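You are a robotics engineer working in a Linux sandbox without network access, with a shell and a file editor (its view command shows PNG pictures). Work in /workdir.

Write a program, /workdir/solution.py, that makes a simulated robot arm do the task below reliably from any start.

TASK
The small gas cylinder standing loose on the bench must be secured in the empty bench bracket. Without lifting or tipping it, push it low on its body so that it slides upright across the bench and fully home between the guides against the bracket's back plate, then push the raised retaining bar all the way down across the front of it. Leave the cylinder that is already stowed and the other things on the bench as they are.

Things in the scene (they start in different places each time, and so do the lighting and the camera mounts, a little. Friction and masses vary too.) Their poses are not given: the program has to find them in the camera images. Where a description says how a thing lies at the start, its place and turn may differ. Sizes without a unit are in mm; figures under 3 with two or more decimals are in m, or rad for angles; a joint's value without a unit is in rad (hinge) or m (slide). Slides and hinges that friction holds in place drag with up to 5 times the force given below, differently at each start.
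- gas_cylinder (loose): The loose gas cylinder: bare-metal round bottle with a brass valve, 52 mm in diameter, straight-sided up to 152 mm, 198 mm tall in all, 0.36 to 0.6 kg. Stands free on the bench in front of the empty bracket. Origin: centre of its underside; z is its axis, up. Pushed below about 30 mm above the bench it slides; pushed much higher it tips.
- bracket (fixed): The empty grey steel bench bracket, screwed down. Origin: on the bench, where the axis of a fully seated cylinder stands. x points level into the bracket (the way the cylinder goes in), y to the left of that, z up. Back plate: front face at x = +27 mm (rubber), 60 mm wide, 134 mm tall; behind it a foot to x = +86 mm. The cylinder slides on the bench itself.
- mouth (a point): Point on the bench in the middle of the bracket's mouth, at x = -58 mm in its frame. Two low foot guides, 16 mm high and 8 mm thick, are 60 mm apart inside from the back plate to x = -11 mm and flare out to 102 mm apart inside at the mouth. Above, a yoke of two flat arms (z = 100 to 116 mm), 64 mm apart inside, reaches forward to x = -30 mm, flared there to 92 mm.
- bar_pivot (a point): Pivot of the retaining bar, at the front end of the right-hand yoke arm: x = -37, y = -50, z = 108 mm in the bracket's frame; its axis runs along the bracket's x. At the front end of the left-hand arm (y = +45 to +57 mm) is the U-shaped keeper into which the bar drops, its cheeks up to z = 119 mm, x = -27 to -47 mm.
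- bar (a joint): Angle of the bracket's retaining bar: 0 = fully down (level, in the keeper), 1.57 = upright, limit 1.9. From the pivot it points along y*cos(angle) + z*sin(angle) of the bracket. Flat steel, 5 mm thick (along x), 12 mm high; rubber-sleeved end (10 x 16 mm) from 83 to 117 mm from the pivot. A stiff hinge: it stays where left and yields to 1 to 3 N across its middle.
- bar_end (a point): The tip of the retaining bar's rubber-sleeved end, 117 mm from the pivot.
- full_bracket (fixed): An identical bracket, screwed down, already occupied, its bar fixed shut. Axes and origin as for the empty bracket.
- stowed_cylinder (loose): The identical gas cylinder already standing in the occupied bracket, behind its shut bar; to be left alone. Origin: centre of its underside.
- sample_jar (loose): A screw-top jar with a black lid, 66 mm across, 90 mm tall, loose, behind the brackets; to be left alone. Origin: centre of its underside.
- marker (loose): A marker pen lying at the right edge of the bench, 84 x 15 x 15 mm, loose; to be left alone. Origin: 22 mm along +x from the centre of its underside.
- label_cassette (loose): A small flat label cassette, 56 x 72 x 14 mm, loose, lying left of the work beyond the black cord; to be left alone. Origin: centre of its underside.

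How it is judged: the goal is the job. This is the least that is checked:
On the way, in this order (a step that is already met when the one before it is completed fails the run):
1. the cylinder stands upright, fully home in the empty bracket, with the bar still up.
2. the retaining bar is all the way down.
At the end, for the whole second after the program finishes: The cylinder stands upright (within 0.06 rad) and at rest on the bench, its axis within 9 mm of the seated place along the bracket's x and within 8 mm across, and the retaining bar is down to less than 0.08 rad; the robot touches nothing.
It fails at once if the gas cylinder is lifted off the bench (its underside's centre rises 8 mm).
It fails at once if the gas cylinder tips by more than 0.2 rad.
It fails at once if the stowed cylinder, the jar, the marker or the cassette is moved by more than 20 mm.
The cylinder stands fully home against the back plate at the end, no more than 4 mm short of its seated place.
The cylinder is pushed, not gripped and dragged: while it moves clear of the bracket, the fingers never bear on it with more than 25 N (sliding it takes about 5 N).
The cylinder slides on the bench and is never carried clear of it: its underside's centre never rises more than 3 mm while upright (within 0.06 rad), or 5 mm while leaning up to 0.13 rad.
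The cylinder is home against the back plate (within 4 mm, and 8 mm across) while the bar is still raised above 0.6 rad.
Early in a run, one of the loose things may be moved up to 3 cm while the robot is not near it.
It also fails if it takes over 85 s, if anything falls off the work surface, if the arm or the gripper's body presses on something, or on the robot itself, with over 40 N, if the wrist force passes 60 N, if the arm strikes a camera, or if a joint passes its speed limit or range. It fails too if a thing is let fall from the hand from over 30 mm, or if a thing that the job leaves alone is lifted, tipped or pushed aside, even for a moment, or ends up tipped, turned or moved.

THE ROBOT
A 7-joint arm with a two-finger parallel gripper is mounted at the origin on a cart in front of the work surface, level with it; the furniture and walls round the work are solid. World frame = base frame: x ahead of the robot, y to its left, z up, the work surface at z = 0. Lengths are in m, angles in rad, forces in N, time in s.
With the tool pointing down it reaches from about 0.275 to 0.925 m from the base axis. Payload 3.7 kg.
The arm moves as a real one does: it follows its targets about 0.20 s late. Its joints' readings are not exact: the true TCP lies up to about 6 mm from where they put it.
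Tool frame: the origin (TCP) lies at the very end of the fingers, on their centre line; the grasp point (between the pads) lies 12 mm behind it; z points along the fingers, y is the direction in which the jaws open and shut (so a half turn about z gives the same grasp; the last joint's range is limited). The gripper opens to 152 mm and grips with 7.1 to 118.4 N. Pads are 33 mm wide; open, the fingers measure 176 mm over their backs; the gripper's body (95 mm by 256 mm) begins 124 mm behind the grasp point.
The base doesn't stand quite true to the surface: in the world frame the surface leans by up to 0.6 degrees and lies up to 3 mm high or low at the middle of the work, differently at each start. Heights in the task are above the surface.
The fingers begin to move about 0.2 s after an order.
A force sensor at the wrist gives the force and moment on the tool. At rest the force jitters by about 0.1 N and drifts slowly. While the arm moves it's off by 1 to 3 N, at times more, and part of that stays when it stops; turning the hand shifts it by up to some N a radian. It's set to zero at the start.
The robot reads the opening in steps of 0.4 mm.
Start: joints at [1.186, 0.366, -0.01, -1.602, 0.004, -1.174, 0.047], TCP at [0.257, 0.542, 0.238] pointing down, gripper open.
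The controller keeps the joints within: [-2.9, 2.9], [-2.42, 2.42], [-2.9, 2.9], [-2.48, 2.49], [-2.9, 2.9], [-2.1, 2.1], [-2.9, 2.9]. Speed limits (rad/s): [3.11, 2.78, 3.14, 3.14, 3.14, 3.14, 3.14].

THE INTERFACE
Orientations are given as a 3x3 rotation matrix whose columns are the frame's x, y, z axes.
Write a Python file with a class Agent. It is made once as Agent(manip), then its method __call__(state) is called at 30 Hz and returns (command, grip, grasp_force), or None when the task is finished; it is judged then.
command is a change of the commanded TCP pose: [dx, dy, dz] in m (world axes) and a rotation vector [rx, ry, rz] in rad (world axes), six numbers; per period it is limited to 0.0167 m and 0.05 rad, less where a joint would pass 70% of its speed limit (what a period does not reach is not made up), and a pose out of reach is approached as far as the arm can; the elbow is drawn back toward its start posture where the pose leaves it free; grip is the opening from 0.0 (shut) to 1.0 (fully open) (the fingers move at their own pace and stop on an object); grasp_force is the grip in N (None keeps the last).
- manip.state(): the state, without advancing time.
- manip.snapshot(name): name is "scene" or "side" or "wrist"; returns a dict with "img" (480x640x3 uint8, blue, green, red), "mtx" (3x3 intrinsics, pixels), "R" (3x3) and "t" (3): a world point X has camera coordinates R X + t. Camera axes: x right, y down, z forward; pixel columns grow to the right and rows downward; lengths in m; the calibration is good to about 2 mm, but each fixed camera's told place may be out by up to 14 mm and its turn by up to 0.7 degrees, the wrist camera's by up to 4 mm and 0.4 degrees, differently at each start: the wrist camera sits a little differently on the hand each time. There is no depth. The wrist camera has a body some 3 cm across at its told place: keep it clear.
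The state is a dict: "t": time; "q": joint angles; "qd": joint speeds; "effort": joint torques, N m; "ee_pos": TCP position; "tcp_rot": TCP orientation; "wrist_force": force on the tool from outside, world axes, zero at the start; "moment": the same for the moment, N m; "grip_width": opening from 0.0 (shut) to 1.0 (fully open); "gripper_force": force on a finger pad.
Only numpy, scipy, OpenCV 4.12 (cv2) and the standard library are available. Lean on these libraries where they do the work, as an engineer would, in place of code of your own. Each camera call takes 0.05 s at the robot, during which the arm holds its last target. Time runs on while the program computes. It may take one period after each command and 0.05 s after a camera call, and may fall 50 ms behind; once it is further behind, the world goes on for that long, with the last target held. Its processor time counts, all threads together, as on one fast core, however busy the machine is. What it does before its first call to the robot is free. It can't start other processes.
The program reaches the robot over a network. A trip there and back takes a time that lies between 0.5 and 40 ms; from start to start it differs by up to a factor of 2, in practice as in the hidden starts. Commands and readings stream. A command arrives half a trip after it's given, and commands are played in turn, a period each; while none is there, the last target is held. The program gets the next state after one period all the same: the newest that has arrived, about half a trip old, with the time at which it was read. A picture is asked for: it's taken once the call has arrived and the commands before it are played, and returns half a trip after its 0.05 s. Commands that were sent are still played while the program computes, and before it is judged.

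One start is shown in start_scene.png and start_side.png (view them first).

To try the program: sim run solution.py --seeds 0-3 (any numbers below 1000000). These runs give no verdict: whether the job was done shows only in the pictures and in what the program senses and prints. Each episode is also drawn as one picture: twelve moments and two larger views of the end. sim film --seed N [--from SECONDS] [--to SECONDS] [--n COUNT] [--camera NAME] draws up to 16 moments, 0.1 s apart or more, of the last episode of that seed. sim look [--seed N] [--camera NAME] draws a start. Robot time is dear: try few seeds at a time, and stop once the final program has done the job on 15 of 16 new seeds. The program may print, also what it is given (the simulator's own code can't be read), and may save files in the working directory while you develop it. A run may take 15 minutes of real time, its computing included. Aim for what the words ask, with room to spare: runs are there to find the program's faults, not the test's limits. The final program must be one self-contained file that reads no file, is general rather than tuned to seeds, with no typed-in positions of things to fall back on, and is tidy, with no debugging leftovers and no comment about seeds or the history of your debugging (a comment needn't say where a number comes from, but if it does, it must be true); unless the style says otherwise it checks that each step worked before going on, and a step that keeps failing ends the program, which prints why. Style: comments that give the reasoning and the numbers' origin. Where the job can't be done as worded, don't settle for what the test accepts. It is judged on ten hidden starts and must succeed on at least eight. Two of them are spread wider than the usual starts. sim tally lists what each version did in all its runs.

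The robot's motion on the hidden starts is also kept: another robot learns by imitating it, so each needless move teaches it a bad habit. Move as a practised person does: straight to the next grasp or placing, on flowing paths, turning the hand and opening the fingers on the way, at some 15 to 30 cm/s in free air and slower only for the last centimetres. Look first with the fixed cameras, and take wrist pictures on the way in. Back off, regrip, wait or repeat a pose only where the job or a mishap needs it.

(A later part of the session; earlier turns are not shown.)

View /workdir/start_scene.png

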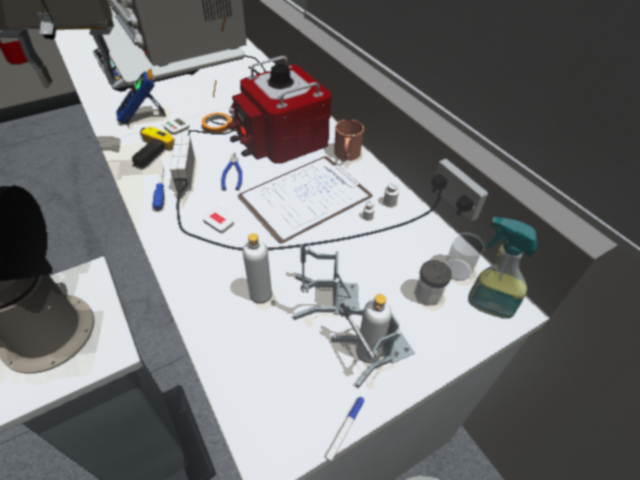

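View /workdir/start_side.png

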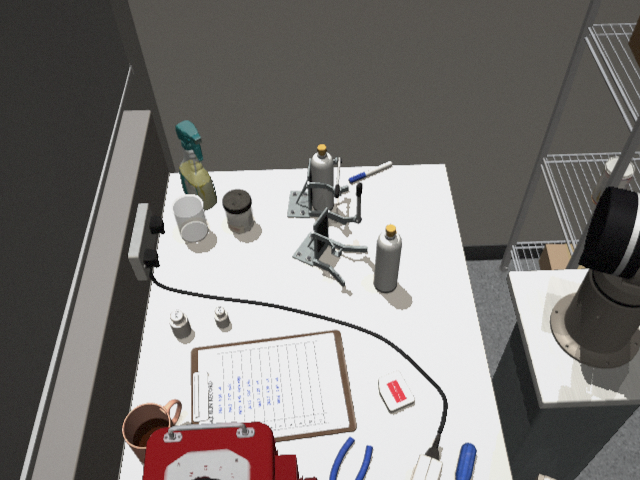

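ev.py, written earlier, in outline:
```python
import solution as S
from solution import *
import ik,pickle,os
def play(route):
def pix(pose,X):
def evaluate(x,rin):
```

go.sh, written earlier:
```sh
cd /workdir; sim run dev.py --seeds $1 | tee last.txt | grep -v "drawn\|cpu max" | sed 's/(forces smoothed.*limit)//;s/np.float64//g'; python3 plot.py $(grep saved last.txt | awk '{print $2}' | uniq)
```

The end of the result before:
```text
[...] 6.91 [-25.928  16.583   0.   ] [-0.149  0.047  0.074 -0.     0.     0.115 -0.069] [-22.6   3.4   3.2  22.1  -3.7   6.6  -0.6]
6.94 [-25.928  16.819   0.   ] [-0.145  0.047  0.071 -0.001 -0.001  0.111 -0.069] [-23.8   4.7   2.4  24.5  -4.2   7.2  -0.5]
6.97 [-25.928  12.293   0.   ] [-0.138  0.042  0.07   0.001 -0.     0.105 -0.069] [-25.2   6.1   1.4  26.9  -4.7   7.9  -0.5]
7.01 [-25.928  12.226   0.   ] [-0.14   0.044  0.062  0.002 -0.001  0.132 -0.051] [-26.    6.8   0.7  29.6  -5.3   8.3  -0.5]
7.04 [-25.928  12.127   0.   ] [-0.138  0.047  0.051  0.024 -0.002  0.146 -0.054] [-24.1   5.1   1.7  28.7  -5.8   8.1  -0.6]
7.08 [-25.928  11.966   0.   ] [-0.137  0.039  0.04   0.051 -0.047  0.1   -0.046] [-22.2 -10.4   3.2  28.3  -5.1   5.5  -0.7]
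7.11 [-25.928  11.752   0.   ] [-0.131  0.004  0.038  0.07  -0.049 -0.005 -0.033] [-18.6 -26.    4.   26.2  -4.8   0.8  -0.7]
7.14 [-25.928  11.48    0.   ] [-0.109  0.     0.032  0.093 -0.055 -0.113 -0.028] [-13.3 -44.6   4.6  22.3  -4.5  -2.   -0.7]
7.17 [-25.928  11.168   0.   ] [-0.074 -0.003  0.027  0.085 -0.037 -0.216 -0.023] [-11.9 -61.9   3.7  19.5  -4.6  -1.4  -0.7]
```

```bash
cd /workdir; python3 an.py bcd99 4.9 6.35 2; cat > t7.py <<'E'
from ev import *
np.set_printoptions(precision=3,suppress=True,linewidth=220)
d=pickle.load(open('runs/bcd99.pkl','rb'));L=[l for l in d['log'] if l[0]['t']<6.95]
P=np.array([l[1] for l in L]);Q=ik.track(*tool_pose(P),K,W)
for l,q in list(zip(L,Q))[-60::2]: print(round(l[0]['t'],2),round(l[1][4],3),q,l[0]['q'])
E
python3 t7.py
```

```text
 4.94 cmd [-201.8   27.6   47.6] is [-199.8   24.6   74.8] [-26.2  10.    0. ] F [ 0.9  0.5 -0.1] dr [ 0.7 -1.3  0. ] [0.394, 0.234, -0.442, -2.411, 0.079, -0.359, 0.356] 26.0 0
 5.01 cmd [-201.3   27.6   43.2] is [-200.1   25.3   68.2] [-26.1   9.8   0. ] F [ 0.7 -0.2  0. ] dr [ 0.7 -1.4  0. ] [0.376, 0.25, -0.426, -2.415, 0.097, -0.343, 0.337] 26.0 0
 5.08 cmd [-200.8   27.6   39.1] is [-200.8   26.4   61.6] [-26.1   9.6   0. ] F [-0.1  0.  -0.1] dr [ 0.8 -1.5  0. ] [0.36, 0.266, -0.411, -2.419, 0.114, -0.326, 0.321] 26.0 0
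 5.14 cmd [-200.    27.6   35.3] is [-201.3   27.4   55.3] [-26.    9.4  -0. ] F [0.4 1.2 0.3] dr [ 0.8 -1.5  0. ] [0.346, 0.281, -0.396, -2.423, 0.128, -0.311, 0.306] 26.0 1
 5.21 cmd [-198.9   27.6   31.8] is [-201.7   27.9   49.7] [-25.9   9.3  -0.1] F [0.8 0.3 0. ] dr [ 0.8 -1.5  0. ] [0.333, 0.294, -0.383, -2.427, 0.141, -0.296, 0.294] 26.0 0
 5.28 cmd [-197.5   27.6   28.8] is [-201.7   28.4   44.6] [-25.9   9.1  -0.1] F [ 0.2  0.6 -0.2] dr [ 0.8 -1.5  0. ] [0.321, 0.307, -0.371, -2.431, 0.153, -0.282, 0.282] 26.0 0
 5.34 cmd [-195.6   27.6   26.3] is [-201.4   28.6   40.1] [-25.9   9.1  -0.1] F [ 0.4  1.  -0.4] dr [ 0.8 -1.4  0. ] [0.309, 0.318, -0.36, -2.433, 0.163, -0.269, 0.271] 26.0 0
 5.41 cmd [-193.3   27.6   24.5] is [-200.7   28.8   36.2] [-25.9   9.   -0.1] F [0.4 1.7 0.4] dr [ 0.8 -1.3  0. ] [0.297, 0.327, -0.349, -2.435, 0.171, -0.258, 0.261] 26.0 0
 5.47 cmd [-191.    27.6   23.4] is [-199.6   28.9   32.6] [-25.9   9.   -0.1] F [-0.1  1.   0.1] dr [ 0.8 -1.3  0. ] [0.284, 0.336, -0.339, -2.437, 0.178, -0.247, 0.252] 26.0 1
 5.54 cmd [-188.7   27.5   22.8] is [-198.2   28.9   29.7] [-25.9   9.   -0.1] F [0.2 1.3 0.1] dr [ 0.8 -1.2  0. ] [0.273, 0.344, -0.329, -2.437, 0.184, -0.239, 0.245] 26.0 0
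 5.61 cmd [-186.6   27.5   22.5] is [-197.1   28.5   27. ] [-25.9   8.9  -0.1] F [ 0.4  0.1 -0.1] dr [ 0.8 -1.2  0. ] [0.261, 0.351, -0.321, -2.437, 0.188, -0.233, 0.238] 26.0 0
 5.67 cmd [-184.6   27.5   22.3] is [-196.5   27.7   24.9] [-25.9   8.8  -0.2] F [0.5 0.8 0.5] dr [ 0.8 -1.1  0. ] [0.252, 0.356, -0.314, -2.437, 0.19, -0.229, 0.233] 26.0 0
 5.74 cmd [-182.6   27.5   22.1] is [-196.3   26.7   23.1] [-25.9   8.7  -0.2] F [0.3 1.  0.5] dr [ 0.7 -1.1  0. ] [0.243, 0.36, -0.309, -2.437, 0.192, -0.227, 0.228] 26.0 0
 5.81 cmd [-180.6   27.5   22.1] is [-195.6   26.    22. ] [-26.    8.6  -0.3] F [-0.6  0.6 -0.2] dr [ 0.2 -1.1  0. ] [0.236, 0.363, -0.305, -2.436, 0.193, -0.226, 0.225] 26.0 0
 5.88 cmd [-178.6   27.5   22.1] is [-192.7   26.4   21.8] [-26.    8.7  -0.2] F [-0.1  0.4  0.1] dr [-0.1 -1.1  0. ] [0.23, 0.365, -0.302, -2.431, 0.193, -0.226, 0.222] 26.0 0
 5.94 cmd [-176.6   27.5   22. ] is [-188.7   27.2   22.2] [-25.9   8.9  -0.2] F [0.8 0.4 0.2] dr [-0.2 -1.   0. ] [0.226, 0.367, -0.3, -2.426, 0.193, -0.225, 0.219] 26.0 0
 6.01 cmd [-174.6   27.4   22.1] is [-185.1   27.9   22.4] [-25.9   9.1  -0.1] F [0.1 0.6 0. ] dr [-0.2 -1.   0. ] [0.222, 0.369, -0.298, -2.422, 0.193, -0.224, 0.217] 26.0 0
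 6.08 cmd [-172.6   27.    22.2] is [-181.9   28.5   22.6] [-25.9   9.3  -0.1] F [ 0.7  0.8 -0.1] dr [-0.2 -0.9 -0. ] [0.219, 0.371, -0.297, -2.418, 0.193, -0.222, 0.216] 26.0 2
 6.14 cmd [-170.4   26.5   22.4] is [-176.9   29.9   23. ] [-26.   10.    0.1] F [-0.   0.5 -0.8] dr [-0.1 -0.8 -0.1] [0.22, 0.373, -0.297, -2.418, 0.197, -0.207, 0.215] 26.0 0
 6.21 cmd [-168.    25.9   22.6] is [-172.2   31.6   23.5] [-25.9  10.9   0.2] F [-2.  -0.6  1.3] dr [ 0.  -0.6 -0.1] [0.227, 0.375, -0.3, -2.42, 0.201, -0.189, 0.214] 26.0 0
 6.28 cmd [-165.4   25.3   22.8] is [-170.3   30.9   23.5] [-25.9  11.5   0.2] F [-2.3  0.1 -0.6] dr [ 0.1 -0.4 -0.1] [0.232, 0.378, -0.305, -2.425, 0.204, -0.173, 0.213] 26.0 0
 6.34 cmd [-162.4   24.6   22.8] is [-169.4   29.5   23.4] [-26.   11.8   0.1] F [-2.1 -0.  -2. ] dr [ 0.2 -0.2 -0.2] [0.235, 0.379, -0.309, -2.428, 0.205, -0.163, 0.211] 26.0 0
4.97 0.159 [ 0.308  0.301 -0.362 -2.433  0.145 -0.283  0.285] [ 0.385  0.242 -0.434 -2.413  0.088 -0.351  0.346]
5.04 0.159 [ 0.297  0.311 -0.352 -2.436  0.155 -0.269  0.275] [ 0.368  0.258 -0.418 -2.417  0.105 -0.335  0.329]
5.11 0.159 [ 0.286  0.321 -0.342 -2.439  0.164 -0.256  0.264] [ 0.353  0.273 -0.403 -2.421  0.121 -0.318  0.313]
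5.17 0.16 [ 0.275  0.331 -0.333 -2.441  0.172 -0.245  0.254] [ 0.339  0.288 -0.39  -2.425  0.135 -0.303  0.3  ]
5.24 0.16 [ 0.264  0.339 -0.324 -2.441  0.18  -0.235  0.245] [ 0.327  0.301 -0.377 -2.429  0.147 -0.289  0.288]
5.31 0.16 [ 0.253  0.347 -0.316 -2.441  0.187 -0.227  0.236] [ 0.315  0.312 -0.365 -2.432  0.158 -0.276  0.276]
5.38 0.159 [ 0.244  0.354 -0.309 -2.439  0.192 -0.222  0.228] [ 0.303  0.323 -0.354 -2.434  0.167 -0.263  0.266]
5.44 0.159 [ 0.235  0.359 -0.305 -2.435  0.195 -0.22   0.222] [ 0.29   0.332 -0.344 -2.436  0.175 -0.252  0.257]
5.51 0.159 [ 0.229  0.363 -0.301 -2.432  0.198 -0.219  0.216] [ 0.278  0.34  -0.334 -2.437  0.181 -0.243  0.248]
5.58 0.16 [ 0.224  0.366 -0.299 -2.428  0.2   -0.22   0.212] [ 0.267  0.347 -0.325 -2.437  0.186 -0.236  0.241]
5.64 0.16 [ 0.22   0.368 -0.298 -2.424  0.201 -0.221  0.208] [ 0.256  0.353 -0.317 -2.437  0.189 -0.231  0.235]
5.71 0.16 [ 0.217  0.37  -0.298 -2.42   0.203 -0.222  0.205] [ 0.247  0.358 -0.311 -2.437  0.191 -0.228  0.23 ]
5.78 0.161 [ 0.214  0.372 -0.297 -2.417  0.204 -0.222  0.201] [ 0.239  0.362 -0.307 -2.437  0.193 -0.226  0.226]
5.84 0.163 [ 0.212  0.374 -0.297 -2.414  0.205 -0.222  0.198] [ 0.233  0.364 -0.303 -2.434  0.193 -0.226  0.223]
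5.91 0.165 [ 0.21   0.376 -0.297 -2.412  0.206 -0.221  0.196] [ 0.228  0.366 -0.301 -2.429  0.193 -0.226  0.22 ]
5.97 0.194 [ 0.234  0.378 -0.31  -2.431  0.212 -0.173  0.202] [ 0.224  0.368 -0.299 -2.424  0.193 -0.225  0.218]
6.04 0.207 [ 0.241  0.38  -0.314 -2.438  0.215 -0.154  0.201] [ 0.22   0.37  -0.297 -2.42   0.193 -0.224  0.216]
6.11 0.21 [ 0.238  0.381 -0.314 -2.436  0.216 -0.151  0.198] [ 0.219  0.372 -0.297 -2.418  0.194 -0.216  0.215]
6.17 0.214 [ 0.235  0.382 -0.314 -2.435  0.218 -0.147  0.194] [ 0.223  0.374 -0.298 -2.419  0.199 -0.198  0.215]
6.24 0.218 [ 0.232  0.384 -0.314 -2.434  0.219 -0.144  0.19 ] [ 0.23   0.377 -0.303 -2.422  0.203 -0.18   0.214]
6.31 0.222 [ 0.228  0.385 -0.314 -2.432  0.22  -0.139  0.186] [ 0.234  0.378 -0.307 -2.427  0.205 -0.168  0.212]
6.38 0.227 [ 0.223  0.387 -0.313 -2.431  0.221 -0.133  0.181] [ 0.235  0.38  -0.31  -2.43   0.206 -0.159  0.21 ]
6.44 0.233 [ 0.217  0.39  -0.311 -2.429  0.222 -0.127  0.176] [ 0.235  0.381 -0.312 -2.431  0.206 -0.152  0.208]
6.51 0.24 [ 0.21   0.393 -0.308 -2.427  0.223 -0.118  0.17 ] [ 0.235  0.383 -0.312 -2.432  0.206 -0.145  0.206]
6.58 0.248 [ 0.201  0.396 -0.305 -2.425  0.224 -0.109  0.164] [ 0.235  0.384 -0.312 -2.432  0.206 -0.138  0.203]
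6.64 0.256 [ 0.192  0.399 -0.302 -2.423  0.225 -0.099  0.158] [ 0.232  0.386 -0.312 -2.432  0.206 -0.131  0.2  ]
6.71 0.265 [ 0.182  0.403 -0.298 -2.421  0.226 -0.089  0.151] [ 0.225  0.389 -0.312 -2.432  0.206 -0.122  0.196]
6.78 0.273 [ 0.173  0.406 -0.294 -2.418  0.227 -0.079  0.145] [ 0.216  0.392 -0.312 -2.432  0.206 -0.113  0.192]
6.84 0.281 [ 0.163  0.41  -0.29  -2.416  0.227 -0.069  0.139] [ 0.206  0.395 -0.308 -2.432  0.206 -0.104  0.188]
6.91 0.289 [ 0.154  0.413 -0.286 -2.414  0.228 -0.059  0.133] [ 0.196  0.398 -0.303 -2.432  0.206 -0.096  0.183]
```

```bash
cd /workdir && cat -n solution.py
```

```bash
cd /workdir && cat dev.py go.sh ev2.py ev.py ik.py an.py; ls -t runs | head
```

```text
     1	"""Slide the loose gas cylinder into the empty bracket and swing the retaining bar down.
     2	
     3	Seeing: the outlines of a solid model of the brackets, cylinders and fingertips are fitted
     4	to the pictures. The fixed cameras give the layout; wrist pictures taken on the move then
     5	place it relative to the fingertips, which cancels the errors of the mounts and joints.
     6	
     7	Doing: the hand leans back so that its body clears the cylinder, and the two fingertips, a
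     8	little apart, cradle the cylinder low down like a V and push it home. The shut fingertips
     9	then follow the bar round its pivot. Both pushes end on force, at a place that is checked.
    10	
    11	Units are metres, radians, newtons and seconds; shapes are written in millimetres.
    12	"""
    13	import itertools
    14	from collections import deque
    15	
    16	import cv2
    17	import numpy as np
    18	from scipy.interpolate import BSpline
    19	from scipy.ndimage import gaussian_filter1d
    20	from scipy.optimize import approx_fprime
    21	from scipy.spatial.transform import Rotation
    22	
    23	cv2.setNumThreads(1)    # the processor time of all threads is charged
    24	MM = 1e-3
    25	DT = 1 / 30
    26	
    27	
    28	class Mishap(Exception):
    29	    """A step did not go as it should; the text says how."""
    30	
    31	
    32	# ------------------------------------------------------------------------------ shapes
    33	# Every part is convex and given by its corners. Sizes are those of the task description;
    34	# the ones it omits (plate, foot, yoke and hub thicknesses, the cylinder's shoulder, the
    35	# fingers behind their pads) were read off pictures.
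    36	
    37	def box(xs, ys, zs):
    38	    return np.array(list(itertools.product(xs, ys, zs)), float) * MM
    39	
    40	
    41	def wall(a, b, thick, zs, side):
    42	    """Upright strip whose inner face runs from a to b, on the left (+1) or mirrored (-1)."""
    43	    a, b = np.array(a, float), np.array(b, float)
    44	    out = np.array([b[1] - a[1], a[0] - b[0]]) * thick / np.linalg.norm(b - a)
    45	    return np.array([[x, y * side, z] for x, y in (a, b, a + out, b + out) for z in zs]) * MM
    46	
    47	
    48	def lathe(*rings):
    49	    """Solid of revolution about z through the given (radius, height) rings."""
    50	    turn = np.linspace(0, 2 * np.pi, 36, endpoint=False)
    51	    return np.array([[r * np.cos(t), r * np.sin(t), z] for r, z in rings for t in turn]) * MM
    52	
    53	
    54	FRAME = [box((29, 34), (-30, 30), (0, 134)),            # back plate
    55	         box((33, 86), (-42, 42), (0, 4))]              # foot
    56	FRAME += [wall(*strip, side) for side in (1, -1) for strip in (
    57	    ((33, 30), (-11, 30), 8, (0, 16)), ((-11, 30), (-58, 51), 8, (0, 16)),          # guides
    58	    ((33, 32), (-10, 32), 4, (100, 116)), ((-10, 32), (-30, 46), 4, (100, 116)))]   # yoke
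    59	FRAME += [lathe((4, 0), (4, 15))[::3] + np.array([-56.4, 54.7 * side, 0]) * MM for side in (1, -1)]     # guide tips
    60	FITTINGS = [box((-47, -27), (45, 57), (98, 119)),       # keeper
    61	            box((-44, -29), (-59, -41), (99, 117))]     # hub of the bar
    62	BAR = [box((-2.5, 2.5), (0, 83), (-6, 6)), box((-5, 5), (83, 117), (-8, 8))]
    63	PIVOT = np.array([-37, -50, 108]) * MM
    64	RADIUS = 26 * MM
    65	BARREL = lathe((26, 1), (26, 152))
    66	CROWN = [lathe((26, 152), (23, 163), (12, 173)), lathe((11, 170), (11, 198))]
    67	VALVE_Z = 190 * MM      # middle of the brass that shows from above
    68	# Fingers are in the tool frame, with y counted outward from the face of the pad.
    69	FINGERTIP = [box((-16.5, 16.5), (3, 11), (-30, 0)), box((-16, 16), (0, 3), (-32, -1))]
    70	FINGER_ROOT = box((-19, 19), (0, 30), (-140, -33))
    71	HOUSING_IN_VIEW = box((-30, 36), (-128, 128), (-225, -136))
    72	
    73	# (body, corners, traced). Parts that are not traced have a rough or glinting outline and
    74	# serve only to hide what lies behind them.
    75	PARTS = ([("bracket", p, True) for p in FRAME] + [("bar", p, True) for p in BAR]
    76	         + [("full", p, True) for p in FRAME + [BARREL]] + [("shut_bar", p, True) for p in BAR]
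    77	         + [("cylinder", BARREL, True)]
    78	         + [(body, p, False) for body in ("bracket", "full") for p in FITTINGS]
    79	         + [(body, p, False) for body in ("cylinder", "full") for p in CROWN])
    80	HAND_PARTS = ([(body, p, True) for body in ("finger", "thumb") for p in FINGERTIP]
    81	              + [(body, FINGER_ROOT, False) for body in ("finger", "thumb")]
    82	              + [("tool", HOUSING_IN_VIEW, False)])
    83	
    84	
    85	def only(*bodies):
    86	    return [part for part in PARTS if part[0] in bodies]
    87	
    88	
    89	# --------------------------------------------------------------------------- the scene
    90	# One vector x holds all that is estimated: the seat of the empty bracket, its heading and
    91	# bar angle, the bench's slope, the two cylinders, each camera's shift and turn, and the time
    92	# by which a motion-blurred wrist picture trails its told pose.
    93	SEAT, SEAT_XY, SEAT_Z, YAW, BAR_ANGLE, SLOPE = slice(0, 3), slice(0, 2), 2, 3, 4, slice(5, 7)
    94	CYL, STOWED, STOWED_YAW, LAG = slice(7, 9), slice(9, 11), 11, 30
    95	MOUNT = {"wrist": slice(12, 18), "side": slice(18, 24), "scene": slice(24, 30)}
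    96	SIZE = 31
    97	
    98	
    99	def uncertainty(place, heading, bar):
   100	    """Covariance of x. The bench's and the mounts' deviations are about half the stated bounds."""
   101	    return np.diag(np.r_[place, place, 0.004, heading, bar, 0.005, 0.005, [place] * 4, heading,
   102	                         [0.002] * 3, [0.004] * 3, ([0.008] * 3 + [0.007] * 3) * 2, 0.008] ** 2)
   103	
   104	
   105	def shared_shift(level, upright):
   106	    """Covariance of a shift of the whole scene, such as an error of a camera or of the arm."""
   107	    moves = np.zeros((SIZE, 3))
   108	    moves[SEAT_XY, :2] = moves[CYL, :2] = moves[STOWED, :2] = level * np.eye(2)
   109	    moves[SEAT_Z, 2] = upright
   110	    return moves @ moves.T
   111	
   112	
   113	def turn(x=0.0, y=0.0, z=0.0):
   114	    return cv2.Rodrigues(np.array([x, y, z], float))[0]
   115	
   116	
   117	def bench_z(x, xy):
   118	    return x[SEAT_Z] + (xy - x[SEAT_XY]) @ x[SLOPE]
   119	
   120	
   121	def scene_frames(x):
   122	    """Pose (R, p) of each body on the bench."""
   123	    lean = turn(x[SLOPE][1], -x[SLOPE][0])
   124	    frames = {body: (lean @ turn(z=yaw), np.array([*xy, bench_z(x, xy)])) for body, xy, yaw in (
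   125	        ("bracket", x[SEAT_XY], x[YAW]), ("full", x[STOWED], x[STOWED_YAW]), ("cylinder", x[CYL], 0))}
   126	    for bar, base, angle in (("bar", "bracket", x[BAR_ANGLE]), ("shut_bar", "full", 0)):
   127	        R, p = frames[base]
   128	        frames[bar] = R @ turn(angle), p + R @ PIVOT
   129	    return frames
   130	
   131	
   132	def placed(frame, points):
   133	    return points @ frame[0].T + frame[1]
   134	
   135	
   136	def from_seat(x, xy):
   137	    """A place on the bench in the empty bracket's axes."""
   138	    return (xy - x[SEAT_XY]) @ turn(z=x[YAW])[:2, :2]
   139	
   140	
   141	def grid(half, step):
   142	    ticks = np.arange(-half, half + step / 2, step)
   143	    return np.stack(np.meshgrid(ticks, ticks), -1).reshape(-1, 2)
   144	
   145	
   146	# ------------------------------------------------------------------------------ seeing
   147	
   148	class View:
   149	    """One picture, and the measurements of the model that can be made in it."""
   150	
   151	    def __init__(self, name, shot):
   152	        self.name, self.img, self.K, self.R, self.t = name, shot["img"], shot["mtx"], shot["R"], shot["t"]
   153	        self.grey = cv2.cvtColor(self.img, cv2.COLOR_BGR2GRAY).astype(np.float32)
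   154	        self.parts, self.hand, self.velocity = PARTS, {}, np.zeros(3)
   155	
   156	    def show_hand(self, mount, gap, velocity):
   157	        """Add the moving hand to a wrist picture; mount is the tool's told pose in camera axes."""
   158	        R, p = self.R.T @ mount[0], self.R.T @ (mount[1] - self.t)
   159	        half = R[:, 1] * gap / 2
   160	        self.hand = {"tool": (R, p), "finger": (R, p + half), "thumb": (R * [1, -1, 1], p - half)}
   161	        self.parts, self.velocity = PARTS + HAND_PARTS, velocity
   162	
   163	    def frames(self, x):
   164	        trail = self.velocity * x[LAG]
   165	        return {**{body: (R, p + trail) for body, (R, p) in scene_frames(x).items()}, **self.hand}
   166	
   167	    def matrix(self, x):
   168	        """Projection matrix, corrected by this camera's estimated mounting error."""
   169	        error = x[MOUNT[self.name]]
   170	        twist = turn(*error[3:])
   171	        return self.K @ np.c_[twist @ self.R, twist @ self.t + error[:3]]
   172	
   173	    def project(self, x, points):
   174	        P = self.matrix(x)
   175	        q = points @ P[:, :3].T + P[:, 3]
   176	        return q[:, :2] / np.maximum(q[:, 2:], 0.01)
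   177	
   178	    def valves(self):
   179	        """Where each brass-coloured blob would stand on the bench if it were a valve."""
   180	        # The lamps are tinted, so the brightest pixels (the white bench) set the balance.
   181	        white = np.median(self.img[self.grey >= np.percentile(self.grey, 85)], axis=0)
   182	        hsv = cv2.cvtColor((self.img * (white.min() / white)).astype(np.uint8), cv2.COLOR_BGR2HSV)
   183	        _, _, stats, centres = cv2.connectedComponentsWithStats(cv2.inRange(hsv, (10, 100, 70), (35, 255, 255)))
   184	        area = stats[:, cv2.CC_STAT_AREA]
   185	        centres = centres[(area > 15) & (area < 400)]       # a valve covers some 100 pixels
   186	        eye = -self.R.T @ self.t
   187	        rays = np.c_[centres, np.ones(len(centres))] @ np.linalg.inv(self.K).T @ self.R
   188	        return (eye + rays * (VALVE_Z - eye[2]) / rays[:, 2:])[:, :2]
   189	
   190	    def outline(self, x, parts, spacing):
   191	        """Per body: points of its outline against the background, and their outward normals."""
   192	        frames = self.frames(x)
   193	        covered = np.zeros(self.grey.shape, np.uint8)
   194	        rims = {}
   195	        for body, corners, traced in parts:
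   196	            uv = self.project(x, placed(frames[body], corners))
   197	            hull = cv2.convexHull(uv.astype(np.float32), returnPoints=False).ravel()
   198	            cv2.fillConvexPoly(covered, np.round(uv[hull] * 16).astype(np.int32), 1, shift=4)
   199	            if traced:
   200	                hull = np.r_[hull, hull[0]]
   201	                edge = np.diff(uv[hull], axis=0)
   202	                length = np.linalg.norm(edge, axis=1) + 1e-9
   203	                run = np.r_[0, np.cumsum(length)]
   204	                along = np.arange(spacing / 2, min(run[-1], 2000), spacing)
   205	                i = np.searchsorted(run, along) - 1
   206	                share = ((along - run[i]) / length[i])[:, None]
   207	                points = corners[hull[i]] * (1 - share) + corners[hull[i + 1]] * share
   208	                rims.setdefault(body, []).append(np.c_[points, edge[i, ::-1] * [1, -1] / length[i, None]])
   209	        result = {}
   210	        for body, rows in rims.items():
   211	            points, normals = np.hsplit(np.vstack(rows), 2 * [3])[::2]
   212	            beside = np.round(self.project(x, placed(frames[body], points)) + 2.5 * normals).astype(int)
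   213	            free = np.all((beside > 5) & (beside < np.array(covered.shape[::-1]) - 6), axis=1)
   214	            free[free] = covered[beside[free, 1], beside[free, 0]] == 0
   215	            if free.any():
   216	                result[body] = points[free], normals[free]
   217	        return result
   218	
   219	    def prepare_search(self, blur):
   220	        """Make the brightness gradient, levelled so that clear edges all count about 1."""
   221	        soft = cv2.GaussianBlur(cv2.log(self.grey + 20), (0, 0), blur)
   222	        gx, gy = (cv2.Sobel(soft, -1, k, 1 - k, scale=1 / 8) for k in (1, 0))
   223	        size = cv2.magnitude(gx, gy) + 0.1 / blur
   224	        self.gradient = cv2.merge([gx / size, gy / size])
   225	
   226	    def match(self, x, body, parts, shifts):
   227	        """For each shift along the bench: how well a body's outline runs from dark to light."""
   228	        rim = self.outline(x, parts, 5).get(body)
   229	        if rim is None:
   230	            return np.zeros(len(shifts))
   231	        P = self.matrix(x)
   232	        base = (placed(self.frames(x)[body], rim[0]) @ P[:, :3].T + P[:, 3]).astype(np.float32)
   233	        moves = (shifts @ P[:, :2].T).astype(np.float32)
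   234	        u, v, w = (moves[:, k, None] + base[:, k] for k in range(3))
   235	        found = cv2.remap(self.gradient, u / w, v / w, cv2.INTER_LINEAR)
   236	        return np.einsum("ijk,jk->i", found, rim[1].astype(np.float32)) / len(base)
   237	
   238	    def edges(self, x, reach):
   239	        """Per body: outline points, normals, and where along each normal the picture has the edge."""
   240	        frames = self.frames(x)
   241	        steps = np.arange(-reach - 1, reach + 1.01, 0.5)
   242	        at = steps[1:-1]
   243	        result = {}
   244	        for body, (points, normals) in self.outline(x, self.parts, 4).items():
   245	            uv = self.project(x, placed(frames[body], points))
   246	            across = (uv[:, None] + normals[:, None] * steps[:, None]).astype(np.float32)
   247	            line = cv2.remap(self.grey, across, None, cv2.INTER_LINEAR, borderMode=cv2.BORDER_REPLICATE)
   248	            rise = line[:, 2:] - line[:, :-2]
   249	            # Relative contrast favours a dark thing's own edge over that of its shadow.
   250	            merit = rise / (line[:, 2:] + line[:, :-2] + 40) * np.exp(-0.5 * (at / reach) ** 2)
   251	            peak = (rise[:, 1:-1] >= rise[:, :-2]) & (rise[:, 1:-1] > rise[:, 2:]) & (rise[:, 1:-1] > 6)
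   252	            rows = np.flatnonzero(peak.any(axis=1))
   253	            i = np.argmax((merit[:, 1:-1] * peak)[rows], axis=1) + 1
   254	            a, b, c = (rise[rows, i + k] for k in (-1, 0, 1))
   255	            offset = at[i] + 0.25 * (a - c) / (a - 2 * b + c)       # top of the parabola
   256	            result[body] = points[rows], normals[rows], (uv * normals).sum(1)[rows] + offset
   257	        return result
   258	
   259	    def misfit(self, x, edges):
   260	        frames = self.frames(x)
   261	        world = np.vstack([placed(frames[body], e[0]) for body, e in edges.items()])
   262	        normals, marks = (np.concatenate([e[k] for e in edges.values()]) for k in (1, 2))
   263	        return (self.project(x, world) * normals).sum(1) - marks
   264	
   265	    def darkness(self, x, body, points):
   266	        uv = self.project(x, placed(self.frames(x)[body], points)).astype(np.float32)
< truncated lines 267-526 >
...= np.linspace(x[BAR_ANGLE] + 0.15, -0.11, 90)    # 13 mm of run-up, 10 mm of overrun
   527	    c, s = np.cos(angles), np.sin(angles)
   528	    lever = np.interp(angles, [0.2, 0.7], [LEVER_DOWN, LEVER_UP])
   529	    # The left edge of the shut tips, 11 mm off centre, rides on the sleeve, 8 mm off the bar's axis.
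   530	    nose = np.c_[np.full(len(c), BAR_NOSE_X), PIVOT[1] + lever * c - 8 * MM * s - 11 * MM,
   531	                 PIVOT[2] + lever * s + 8 * MM * c + TIP_RISE]
   532	    arc = np.c_[placed(scene_frames(x)["bracket"], nose), np.tile([x[YAW], TILT, 0], (len(c), 1))]
   533	    back, right = -toward(x[YAW]), toward(x[YAW] - np.pi / 2)
   534	    # Level at first, or the pads would lift the cylinder's edge (the 2 mm only cancel the dip as the
   535	    # shoulder reverses). The hand keeps its lean and line until the body is above the stowed cylinder.
   536	    rise = max(0.5 * (arc[0, 2] - here[2]), 0)
   537	    way = curve([here, here + 0.01 * back + 2 * MM * UP, here + 0.03 * back + 2 * MM * UP,
   538	                 here + 0.045 * back + rise * UP, arc[0] + 0.04 * back + 0.008 * right,
   539	                 arc[0] + 0.002 * back + 0.02 * right, arc[0]], RISE_ROWS + 1)
   540	    sweep = np.minimum(np.interp(angles[0] - angles, [0.25, 0.45], [0.07, SWEEP]),
   541	                       np.interp(angles, [0.02, 0.35], [PRESSING, SWEEP]))
   542	    rising = np.interp(np.arange(RISE_ROWS), [5, 20, 45, 57], [0.06, 0.25, 0.2, 0.07])
   543	    return np.c_[np.vstack([way[:-1], arc]), np.r_[rising, sweep]]
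   544	
   545	
   546	# ------------------------------------------------------------------------------ acting
   547	SLACK = np.array([0.003] * 3 + [0.015] * 3)     # how far joint friction alone puts the hand off its path
   548	TRIES = 3
   549	
   550	
   551	class Agent:
   552	    def __init__(self, manip):
   553	        self.manip = manip
   554	        self.script = self.job()
   555	        self.state = None
   556	        self.mount = None                   # the tool's told pose in the wrist camera's axes
   557	        self.x, self.cov = None, None
   558	        self.thought = None                 # a computation that goes on between commands
   559	        self.route, self.pose, self.gap = None, None, GAP
   560	        self.trail = deque(maxlen=12)       # the last 0.4 s of summed commands
   561	        self.drift = np.zeros(6)            # what the controller has dropped of them
   562	        self.give = np.zeros(6)             # how far the hand has yielded to forces
   563	        self.touching = []                  # directions in which it bears on something
   564	        self.history, self.forces = deque(maxlen=3), deque(maxlen=30)
   565	        self.rest = np.zeros(3)             # the force reading just before the first contact
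   566	
   567	    def __call__(self, state):
   568	        self.state = state
   569	        self.history.append(state)
   570	        self.forces.append(state["wrist_force"])
   571	        return next(self.script, None)
   572	
   573	    # -- feeling
   574	
   575	    def where(self):
   576	        return hand_pose(self.state["ee_pos"], self.state["tcp_rot"])
   577	
   578	    def force(self):
   579	        return np.mean(np.array(self.forces)[-2:], axis=0)
   580	
   581	    def force_step(self):
   582	        """The force now, less that of half a second ago: free of the sensor's slow errors."""
   583	        return self.force() - np.median(np.array(self.forces)[:20], axis=0)
   584	
   585	    # -- moving
   586	
   587	    def command(self, pose):
   588	        """The order that takes the hand to pose in this period."""
   589	        self.pose = pose
   590	        # The controller drops what a period does not reach. Such losses show as a distance
   591	        # between the arm and the trail it follows 0.2 s late. They are made up briskly where they
   592	        # exceed what friction explains, slowly otherwise, and not at all along a contact's normal.
   593	        if len(self.trail) == self.trail.maxlen:
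   594	            errors = curve(self.where() - np.array(self.trail)[2:9] - self.drift, 40)
   595	            error = errors[np.argmin(np.linalg.norm(errors / SLACK, axis=1))]
   596	            change = 0.03 * error + 0.07 * (error - np.clip(error, -SLACK, SLACK))
   597	            self.drift += change - sum(axis * (axis @ change) for axis in self.touching)
   598	        self.trail.append(pose - self.drift + self.give)
   599	        (p0, p1), (R0, R1) = tool_pose(np.array([self.trail[-2], self.trail[-1]]))
   600	        # 60 N of grip keeps the cylinder from wedging the fingers apart.
   601	        return np.r_[p1 - p0, Rotation.from_matrix(R1 @ R0.T).as_rotvec()], self.gap / STROKE, 60.0
   602	
   603	    def follow(self, route, watch=lambda row: False):
   604	        """Run along a route until watch(row) is true (returns True) or the route ends.
   605	
   606	        A new self.route of the same length is blended in while the hand moves.
   607	        """
   608	        self.route, blend, route = route, route.copy(), route.copy()
   609	        rows, row, speed = np.arange(len(route)), 0.0, 0.0
   610	        lag = 8     # periods by which the arm ends after its orders
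   611	        while lag:
   612	            if watch(row):
   613	                return True
   614	            if self.thought is not None and next(self.thought, "done") == "done":
   615	                self.thought = None
   616	            blend += 0.3 * (self.route - blend)
   617	            route += 0.3 * (blend - route)
   618	            run = np.r_[0, np.cumsum(np.linalg.norm(np.diff(route[:, :3], axis=0), axis=1) + 1e-9)]
   619	            # Brake in time for every slower stretch ahead.
   620	            room = np.minimum.accumulate((route[:, 6] ** 2 + 2 * ACCEL * run)[::-1])[::-1] - 2 * ACCEL * run
   621	            speed = min(speed + ACCEL * DT, np.interp(row, rows, np.sqrt(room)))
   622	            row = np.interp(np.interp(row, rows, run) + speed * DT, run, rows)
   623	            lag -= row >= rows[-1]
   624	            yield self.command(np.array([np.interp(row, rows, column) for column in route.T[:6]]))
   625	        return False
   626	
   627	    def halt(self):
   628	        """Take back the travel along the route that was ordered but not yet made, and 3 mm more,
   629	        so that the force of a contact stops growing at once."""
   630	        self.pose = self.pose + self.give
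   631	        if self.touching:
   632	            axis = self.touching[0]
   633	            self.pose -= axis * (axis @ (self.pose - self.where()) + 3 * MM)
   634	        else:
   635	            self.pose[:3] = self.where()[:3]
   636	        self.give, self.touching, self.thought = np.zeros(6), [], None
   637	
   638	    def withdraw(self, first, whole):
   639	        """Leave a contact: set off along first and end up moved by whole."""
   640	        poses = ease_elbow(curve([self.pose, self.pose + first, self.pose + whole], 30))
   641	        yield from self.follow(np.c_[poses, np.r_[[0.2] * 29, TOUCH]])
   642	
   643	    # -- looking
   644	
   645	    def wrist_view(self):
   646	        view = View("wrist", self.manip.snapshot("wrist"))
   647	        # The hand's velocity, taken where the cylinder stands so that its turning counts too.
   648	        old, new = self.history[0], self.history[-1]
   649	        spot = np.r_[self.x[CYL], 0.05]
   650	        moved = new["ee_pos"] + new["tcp_rot"] @ old["tcp_rot"].T @ (spot - old["ee_pos"]) - spot
   651	        view.show_hand(self.mount, self.state["grip_width"] * STROKE, moved / max(new["t"] - old["t"], DT))
   652	        return view
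   653	
   654	    # -- the job
   655	
   656	    def slide_home(self):
   657	        """Come down behind the cylinder and push it against the back plate."""
   658	        here, lean = self.pose, choose_lean(self.x)
   659	        looks, sliding = 0, deque([np.zeros(3)], maxlen=15)
   660	
   661	        def short():
   662	            return -from_seat(self.x, self.where()[:2])[0] - CRADLE
   663	
   664	        def look(view, last):
   665	            nonlocal lean
   666	            self.x, self.cov, found = yield from absorb(view, self.x, self.cov)
   667	            self.seen = found
   668	            # Within the bracket its outline is hidden, but then the hand has just left it there.
   669	            if last and not found and from_seat(self.x, self.x[CYL])[0] < -0.07:
   670	                raise Mishap("the wrist camera does not find the cylinder")
   671	            yield
   672	            if not last:
   673	                lean = choose_lean(self.x)
   674	                yield
   675	            self.route = route_in(self.x, here, lean)
   676	
   677	        def watch_approach():
   678	            # One picture from beside the cylinder, where it does not hide the bracket, and a
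   679	            # closer one on the way down.
   680	            nonlocal looks
   681	            offset = self.where()[:3] - self.route[APPROACH_ROWS, :3]
   682	            due = (np.linalg.norm(offset[:2]) < 0.15, offset[2] < 0.11, False)
   683	            if self.thought is None and due[looks]:
   684	                self.thought, looks = look(self.wrist_view(), looks == 1), looks + 1
   685	            self.rest = np.median(np.array(self.forces)[-12:], axis=0)
   686	            if np.linalg.norm(self.force_step()) > 12:
   687	                raise Mishap("the hand met something on its way to the cylinder")
   688	
   689	        def watch(row):
   690	            if row <= APPROACH_ROWS:
   691	                return watch_approach()
   692	            ahead, left = toward(self.x[YAW]), toward(self.x[YAW] + np.pi / 2)
   693	            self.touching = [ahead, UP]
   694	            self.x[CYL] = self.where()[:2] + CRADLE * toward(self.pose[3])[:2]
   695	            load = self.force() - self.rest
   696	            extra = load - np.median(sliding, axis=0)
   697	            against, aside = -extra @ ahead[:3], extra @ left[:3]
   698	            # The pads cling: tips that sink wedge the cylinder against the bench, and tips that
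   699	            # rise lift its edge. Giving way in height holds the downward press near 1.5 N.
   700	            excess = np.clip(load[2] - 1.5, -3, 8)
   701	            self.give[2] = np.clip(self.give[2] + excess * (0.04 if excess > 0 else 0.01) * MM, -1 * MM, 5 * MM)
   702	            if short() > 0.03:
   703	                sliding.append(load)
   704	            else:       # between the guides, which may steer the hand
   705	                self.give += left * (aside - np.clip(aside, -2, 2)) * 0.06 * MM
   706	            # The plate shows as more force than the sliding took, beyond what rubbing explains.
   707	            rubbing = min(0.6 * max(extra[2], 0) + 0.6 * abs(aside), 8)
   708	            if short() < 0.003 and against > 5 + rubbing:
   709	                return True
   710	            if np.linalg.norm(load[:2]) > 20:       # sliding takes about 5 N; 25 N is too much
   711	                raise Mishap(f"the cylinder was stopped {short() / MM:.0f} mm short of its seat")
   712	            return False
   713	
   714	        if not (yield from self.follow(route_in(self.x, here, lean), watch)):
   715	            raise Mishap("the back plate was not felt")
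   716	        print("short", short(), lean)
   717	        # The touch places the bracket better than the pictures did. Pressed against the plate
   718	        # (x = 27 mm, less its radius and a little give) the cylinder's axis is at 1.5 mm.
   719	        self.x[SEAT_XY] -= (short() + 1.5 * MM) * toward(self.x[YAW])[:2]
   720	        self.x[CYL] = self.x[SEAT_XY]
   721	        self.halt()
   722	
   723	    def back_off_cylinder(self):
   724	        # Trust the pictures so far no more than the fixed cameras, and the cylinder's place less.
   725	        self.cov = self.cov + shared_shift(0.012, 0.002)
   726	        self.cov[CYL, CYL] += np.eye(2) * 0.01 ** 2
   727	        back = -toward(self.pose[3])
   728	        yield from self.withdraw(0.05 * back, 0.035 * back + max(0.16 - self.pose[2], 0) * UP)
   729	
   730	    def shut_bar(self):
   731	        """Swing the bar down until it bottoms in the keeper."""
   732	        def height():
   733	            return self.where()[2] - self.x[SEAT_Z] - SHUT_Z
   734	
   735	        def watch(row):
   736	            if row < 25:        # still leaving the cylinder
   737	                return False
   738	            self.gap = 0.0
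   739	            if row > RISE_ROWS and height() < 0.015:
   740	                self.touching = [-UP]
   741	            if self.touching and height() < 0.003 and self.force_step()[2] > 6:
   742	                return True
   743	            # The hinge drags with up to 10 N at the sleeve (15 N at its middle).
   744	            if (self.force() - self.rest)[2] > 17 or np.linalg.norm(self.force() - self.rest) > 28:
   745	                raise Mishap(f"the hand was stopped {height() / MM:.0f} mm above the shut bar's height")
   746	            return False
   747	
   748	        if not (yield from self.follow(route_to_bar(self.x, self.pose), watch)):
   749	            raise Mishap("the bar's stop was not felt")
   750	        print("height", height())
   751	        self.halt()
   752	        yield from self.back_off_bar()
   753	
   754	    def back_off_bar(self):
   755	        yield from self.withdraw(0.03 * UP, 0.045 * UP - 0.025 * toward(self.pose[3]))
   756	
   757	    def persist(self, step, back_off):
   758	        """Do a step; after a mishap get clear and try again, TRIES times in all."""
   759	        for left in reversed(range(TRIES)):
   760	            try:
   761	                return (yield from step())
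   762	            except Mishap as why:
   763	                self.halt()
   764	                yield from back_off()
   765	                if not left:
   766	                    raise
   767	                print("Trying again:", why)
   768	
   769	    def job(self):
   770	        self.pose = self.where()
   771	        self.trail.append(self.pose)
   772	        wrist, *fixed = (View(name, self.manip.snapshot(name)) for name in ("wrist", "side", "scene"))
   773	        self.mount = wrist.R @ self.state["tcp_rot"], wrist.R @ self.state["ee_pos"] + wrist.t
   774	        wrist.show_hand(self.mount, self.state["grip_width"] * STROKE, np.zeros(3))
   775	        try:
   776	            self.x, self.cov = fit_mount(wrist, survey(fixed))
   777	            yield from self.persist(self.slide_home, self.back_off_cylinder)
   778	            yield from self.persist(self.shut_bar, self.back_off_bar)
   779	            print("Done: the cylinder is home and the bar is down.")
   780	        except Mishap as why:
   781	            print("Giving up:", why)
```

```text
import sys,pickle,time,hashlib,os
sys.path.insert(0,'/workdir')
import numpy as np
import solution as S
np.set_printoptions(precision=4,suppress=True,linewidth=200)
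class Spy:
    def __init__(s,m,a): s.m=m;s.a=a
    def snapshot(s,n):
        r=s.m.snapshot(n); s.a.shots.append((n,r,s.a.state)); return r
    def state(s): return s.m.state()
class Agent(S.Agent):
    def __init__(s,m):
        s.shots=[];s.log=[];s.xs=[];super().__init__(Spy(m,s))
    def __call__(s,st):
        t=time.process_time()
        try: r=super().__call__(st)
        except Exception:
            import traceback;traceback.print_exc();r=None
        s.log.append((st,s.pose.copy(),np.r_[s.drift[:2],s.give[2]],time.process_time()-t))
        if s.x is not None and (not s.xs or np.any(s.xs[-1][1][:7]!=s.x[:7])): s.xs.append((st['t'],s.x.copy(),getattr(s,'seen',0)))
        if r is None or np.linalg.norm(st['wrist_force'])>50:
            k=len(os.listdir('/workdir/runs'))
            h=hashlib.md5(s.shots[1][1]['img'].tobytes()).hexdigest()[:5]
            pickle.dump(dict(shots=s.shots,log=s.log,xs=s.xs,mount=s.mount),open(f'/workdir/runs/{h}.pkl','wb'))
            print('saved',h)
            print('cpu max',np.round(sorted(l[3] for l in s.log)[-3:],3))
            for t,x,seen in s.xs[:3]: print(f'{t:5.2f}',x[:5],'cyl',x[7:9],'st',S.from_seat(x,x[9:11]),'slope',(x[5:7]*1e3).round(),'lag',(x[30]*1e3).round(),round(float(seen),2))
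        return r
cd /workdir; sim run dev.py --seeds $1 | tee last.txt | grep -v "drawn\|cpu max" | sed 's/(forces smoothed.*limit)//;s/np.float64//g'; python3 plot.py $(grep saved last.txt | awk '{print $2}' | uniq)
from ev import *
import sys
def make(p):
  R1,Z1,a,b,z2,t2,c,z3,t3,hd=p
  def rin(x,here,lean):
    push=push_poses(x,*lean);first,back=push[0],-toward(push[0,3]);left=toward(push[0,3]+np.pi/2)
    over=first+.03*back+c*left+z3*UP;over[4]=t3
    side=first-a*back+b*left+z2*UP;side[4:]=t2,0;side[3]+=hd
    via=(here+side)/2;via[:2]*=R1/np.linalg.norm(via[:2]);via[2]=Z1;via[4]=0
    way=ease_elbow(curve([here,via,side,over,first+.03*back+.07*UP,first+.028*back,first+.015*back,first],APPROACH_ROWS+1)[:-1])
    poses=np.vstack([way,push])
    fc=np.linalg.norm(poses[:,:3]-first[:3],axis=1);fe=np.linalg.norm(poses[:,:3]-push[-1,:3],axis=1)
    speed=np.r_[np.interp(fc[:100],[.012,.12,.22,.35],[TOUCH,.17,.18,FREE]),np.interp(fc[100:],[.004,.025],[TOUCH,SLIDE])]
    return np.c_[poses,np.minimum(speed,np.interp(fe,[.015,.032,.2],[SEATING,SLIDE,FREE]))]
  return rin
def boxd(L,lo,hi):
    o=np.maximum(np.array(lo)*MM-L,L-np.array(hi)*MM);return (np.linalg.norm(np.maximum(o,0),axis=-1)+np.minimum(o.max(-1),0)).min(-1)
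def extra(x,r,d1=.15):
    A=r['A'][:r['n']];fr=scene_frames(x);first=A[-1]
    bot=np.vstack([lathe(*[(26,z) for z in range(20,153,22)])[::3]]+[c[::3] for c in CROWN])
    ob=np.vstack([placed(fr['cylinder'],bot),placed(fr['full'],bot),placed(fr['bar'],BAR[1])])
    i1=np.argmax(np.linalg.norm(A[:,:2]-first[:2],axis=1)<d1);i2=max(i1+12,np.argmax(A[:,2]<.13))
    g=np.full(len(A),13.)
    tcp,R=tool_pose(A[:,:6]);L=(ob-tcp[:,None])@R;Lf=L.copy();Lf[...,1]=np.abs(L[...,1])-g[:,None]*MM
    cl=np.minimum(boxd(L,(-32,-128,-263),(32,128,-136)),boxd(Lf,(-17,0,-136),(17,25,0)))
    vis=[]
    pts=placed(fr['bracket'],np.array([[xx,yy*s,0] for s in(1,-1) for xx,yy in((-58,55),(-35,45),(-11,34),(10,34),(30,34))])*MM)
    for i in(i1,min(i2,len(A)-1)):
        u=pix(A[i,:6],pts);vis.append(((u[:,1]>8)&(u[:,0]<632)&(u[:,0]>8)).mean())
    return cl[A[:,2]>.06].min()*1e3,*vis,A[min(i2,len(A)-1),2],A[i1,2]
def rep(p,v=False):
    R=table(make(p) if p else S.route_in,v);E=np.array([extra(x,r) for x,r in zip(XS,R)]);print('   clear,vis1,vis2,z2,z1 med',np.median(E,0),'min',E.min(0))
    if v:print(E.T)
if __name__=='__main__':
  from multiprocessing import Pool
  def job(p):
    import io,contextlib;f=io.StringIO()
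    with contextlib.redirect_stdout(f): print(p);rep(p)
    return f.getvalue()
  for o in Pool(4).map(job,eval(sys.argv[1])):print(o,end='')
import solution as S
from solution import *
import ik,pickle,os
np.set_printoptions(precision=2,suppress=True,linewidth=220)
K=np.array([-0.29,1.955,2.025,5.417,1.868,1.469,-0.188])/100;W=np.exp([0,-0.12,-0.027,1.109,0.671,-0.214,-0.089])
if not os.path.exists('data/xs.npy'):
    np.save('data/xs.npy',[survey([View(n,d[n]) for n in('side','scene')]) for d in(pickle.load(open(f'data/s{i}.pkl','rb')) for i in range(12))])
XS=list(np.load('data/xs.npy'))
rng=np.random.default_rng(0)
for i in range(24):
    x=np.zeros(31);r=rng.uniform(.55,.72) if i%2 else rng.uniform(.54,.58);az=rng.uniform(-.62,-.26);x[:2]=r*np.cos(az),r*np.sin(az);x[3]=-.42+rng.uniform(-.25,.25);x[4]=rng.uniform(1.2,1.8)
    T=turn(z=x[3])[:2,:2];x[CYL]=x[:2]+T@[-rng.uniform(.125,.185),rng.uniform(-.05,.05)];x[STOWED]=x[:2]+T@[rng.uniform(-.07,.07),rng.choice([-1,1])*rng.uniform(.13,.16)];XS.append(x)
d0=pickle.load(open('data/s0.pkl','rb'));H0=hand_pose(d0['st']['ee_pos'],d0['st']['tcp_rot']);sh=d0['wrist']
MT=sh["R"]@d0['st']["tcp_rot"],sh["R"]@d0['st']["ee_pos"]+sh["t"]
def play(route):
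    rows=np.arange(len(route));row=sp=0;out=[]
    run=np.r_[0,np.cumsum(np.linalg.norm(np.diff(route[:,:3],axis=0),axis=1)+1e-9)]
    room=np.sqrt(np.minimum.accumulate((route[:,6]**2+2*ACCEL*run)[::-1])[::-1]-2*ACCEL*run)
    while row<rows[-1]:
        sp=min(sp+ACCEL*DT,np.interp(row,rows,room));row=np.interp(np.interp(row,rows,run)+sp*DT,run,rows)
        out.append([np.interp(row,rows,c) for c in route.T[:6]]+[row])
    return np.array(out)
def pix(pose,X):
    p,R=tool_pose(pose);c=((X-p)@R)@MT[0].T+MT[1];c=c@sh['mtx'].T;return c[:,:2]/c[:,2:]
def evaluate(x,rin):
    lean=choose_lean(x);A=play(rin(x,H0,lean));A=A[:-25];B=play(route_to_bar(x,A[-1,:6]))[:-40]
    P=np.vstack([A,B]);Q=ik.track(*tool_pose(P[:,:6]),K,W)
    el=np.array([ik.fk(q)[3][3] for q in Q[::3]]);n=np.argmax(A[:,6]>S.APPROACH_ROWS)
    qd=np.diff(Q,axis=0)*30
    return dict(lean=lean,q2min=Q[:,1].min(),q3=np.abs(Q[:,2]).max(),q4=Q[:,3].min(),q5=np.abs(Q[:,4]).max(),qd=np.abs(qd).max(),ely=el[:,1].min(),q2d=qd[n:len(A)-25,1].min(),T=n/30,A=A,n=n,Q=Q)
def table(rin,verbose=True):
    R=[evaluate(x,rin) for x in XS];keys='q2min q3 q4 q5 qd ely q2d T'.split()
    M=np.array([[r[k] for k in keys] for r in R])
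    if verbose:
        print(keys)
        for i,(x,r,m) in enumerate(zip(XS,R,M)): print(i,np.linalg.norm(x[CYL]).round(2),np.array(r['lean']),m)
    print('med',np.median(M,0),'min',M.min(0),'max',M.max(0),'bad',(M[:,1]>1.0).sum());return R
if __name__=='__main__': table(S.route_in)
import numpy as np,pickle,cv2
def R_(v): return cv2.Rodrigues(np.array(v,float))[0]
AX=np.array([[0,0,1],[0,1,0],[0,0,1],[0,-1,0],[0,0,1],[0,-1,0],[0,0,1]],float)
OFF=np.array([[0,0,0],[0,.09,.3034],[0,0,0],[0,-.0698,.5506],[0,0,0],[0,-.0504,.4371],[0,0,0]])
LIM=np.array([2.9,2.42,2.9,2.48,2.9,2.1,2.9]);Q0=np.array([1.186,.366,-.01,-1.602,.004,-1.174,.047])
def fk(q):
    R=np.eye(3);p=np.zeros(3);A=[];P=[]
    for i in range(7):
        p=p+R@OFF[i];A.append(R@AX[i]);P.append(p);R=R@R_(AX[i]*q[i])
    p=p+R[:,2]*.4102;A=np.array(A);P=np.array(P)
    return p,R*[-1,-1,1],np.vstack([np.cross(A,p-P).T,A.T]),P
def track(Ps,Rs,k=np.array([0,0,.02,0,.02,0,0]),w=np.ones(7),lam=.01,q=Q0):
    out=[];q=q.copy()
    for p,R in zip(Ps,Rs):
        for it in range(2):
            p0,R0,J,_=fk(q);e=np.r_[p-p0,cv2.Rodrigues(R@R0.T)[0].ravel()]
            W=np.diag(w);Ji=W@J.T@np.linalg.inv(J@W@J.T+lam**2*np.eye(6))
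            dq=Ji@e
            if it==0:
                n=np.linalg.svd(J)[2][-1];dq+=n*(n@(k*(Q0-q)))
            q=np.clip(q+dq,-LIM,LIM)
        out.append(q)
    return np.array(out)
if __name__=='__main__':
    from scipy.optimize import least_squares
    np.set_printoptions(precision=3,suppress=True,linewidth=200)
    D=[]
    for h in['f907b','b6716','a2427','58b3e','c399d']:
        L=pickle.load(open(f'runs/{h}.pkl','rb'))['log'][:330]
        D.append([np.array([l[0][k] for l in L]) for k in('ee_pos','tcp_rot','q')])
    # regression of null-space speed on posture error
    X=[];Y=[]
    for P,R,Q in D:
        for i in range(10,len(Q)-10,2):
            J=fk(Q[i])[2];n=np.linalg.svd(J)[2][-1];n*=np.sign(n[2]);dq=(Q[i+4]-Q[i-4])/8
            X.append(np.r_[n*(Q0-Q[i])]);Y.append(n@dq)
    X=np.array(X);Y=np.array(Y);c=np.linalg.lstsq(X,Y,rcond=None)[0];print(c,np.std(Y),np.std(Y-X@c))
    def f(p): return np.concatenate([(track(P[::2],R[::2],2*p[:7]/100,np.exp(np.r_[0,p[7:13]]))-Q[::2])[::4].ravel() for P,R,Q in D]+[p[7:]*.02])
    s=least_squares(f,np.r_[c*100,np.zeros(6)],loss='soft_l1',f_scale=.05,diff_step=None,max_nfev=12);print(s.x,np.std(s.fun))
    for P,R,Q in D:
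        E=track(P,R,s.x[:7]/100,np.exp(np.r_[0,s.x[7:13]]));print(np.abs(E-Q).max(0));print(np.c_[Q[::30],E[::30]])
from solution import *
import pickle,sys
np.set_printoptions(precision=1,suppress=True,linewidth=220)
def draw(v,x,S=1.5):
    im=cv2.warpAffine(v.img,np.array([[S,0,0],[0,S,0]],float),(int(640*S),int(400*S)),flags=cv2.INTER_CUBIC)
    fr=v.frames(x)
    for b,(p,n) in v.outline(x,v.parts,4).items():
        for u in v.project(x,placed(fr[b],p)):
            cv2.circle(im,tuple((u*S).round().astype(int).tolist()),1,(0,0,255) if b in('bracket','bar','finger','thumb') else (0,200,0),-1)
    return im
def vel(d,st):
    i=[l[0]['t'] for l in d['log']].index(st['t']);old,new=d['log'][i-2][0],st;spot=np.r_[d['xs'][0][1][CYL],.05]
    return (new["ee_pos"] + new["tcp_rot"] @ old["tcp_rot"].T @ (spot - old["ee_pos"]) - spot)/max(new['t']-old['t'],DT)
def wviews(d):
    V=[]
    for n,s,st in d['shots'][3:]:
        if n=='wrist':
            v=View(n,s);v.show_hand(d['mount'],st['grip_width']*STROKE,vel(d,st));v.time=st['t'];V.append(v)
    return V
if __name__=='__main__':
    d=pickle.load(open(f'runs/{sys.argv[1]}.pkl','rb'))
    t0,t1,k=(float(a) for a in sys.argv[2:5])
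    x=d['xs'][-1][1]
    for st,p,dr,cpu in d['log'][::int(k)]:
        if t0<=st['t']<=t1:
            h=hand_pose(st['ee_pos'],st['tcp_rot']);T=turn(z=x[3])
            print(f"{st['t']:5.2f} cmd",(p[:3]-x[:3])@T*1e3,'is',(h[:3]-x[:3])@T*1e3,np.degrees(h[3:]),'F',st['wrist_force']@T,'dr',dr[:3]*1e3,np.round(st["q"],3).tolist(),round(st['grip_width']*152,1),int(cpu*1e3))
    ims=[draw(v,next((x for t,x,_ in d['xs'] if t>v.time),x)) for v in wviews(d)]
    if len(ims)%2: ims.append(ims[0]*0)
    cv2.imwrite('m.png',np.vstack([np.hstack(ims[i:i+2]) for i in range(0,len(ims),2)]))
de19b.pkl
5e9b0.pkl
e77a1.pkl
bcd99.pkl
1203e.pkl
63106.pkl
9524c.pkl
92c8c.pkl
58b3e.pkl
de509.pkl
```

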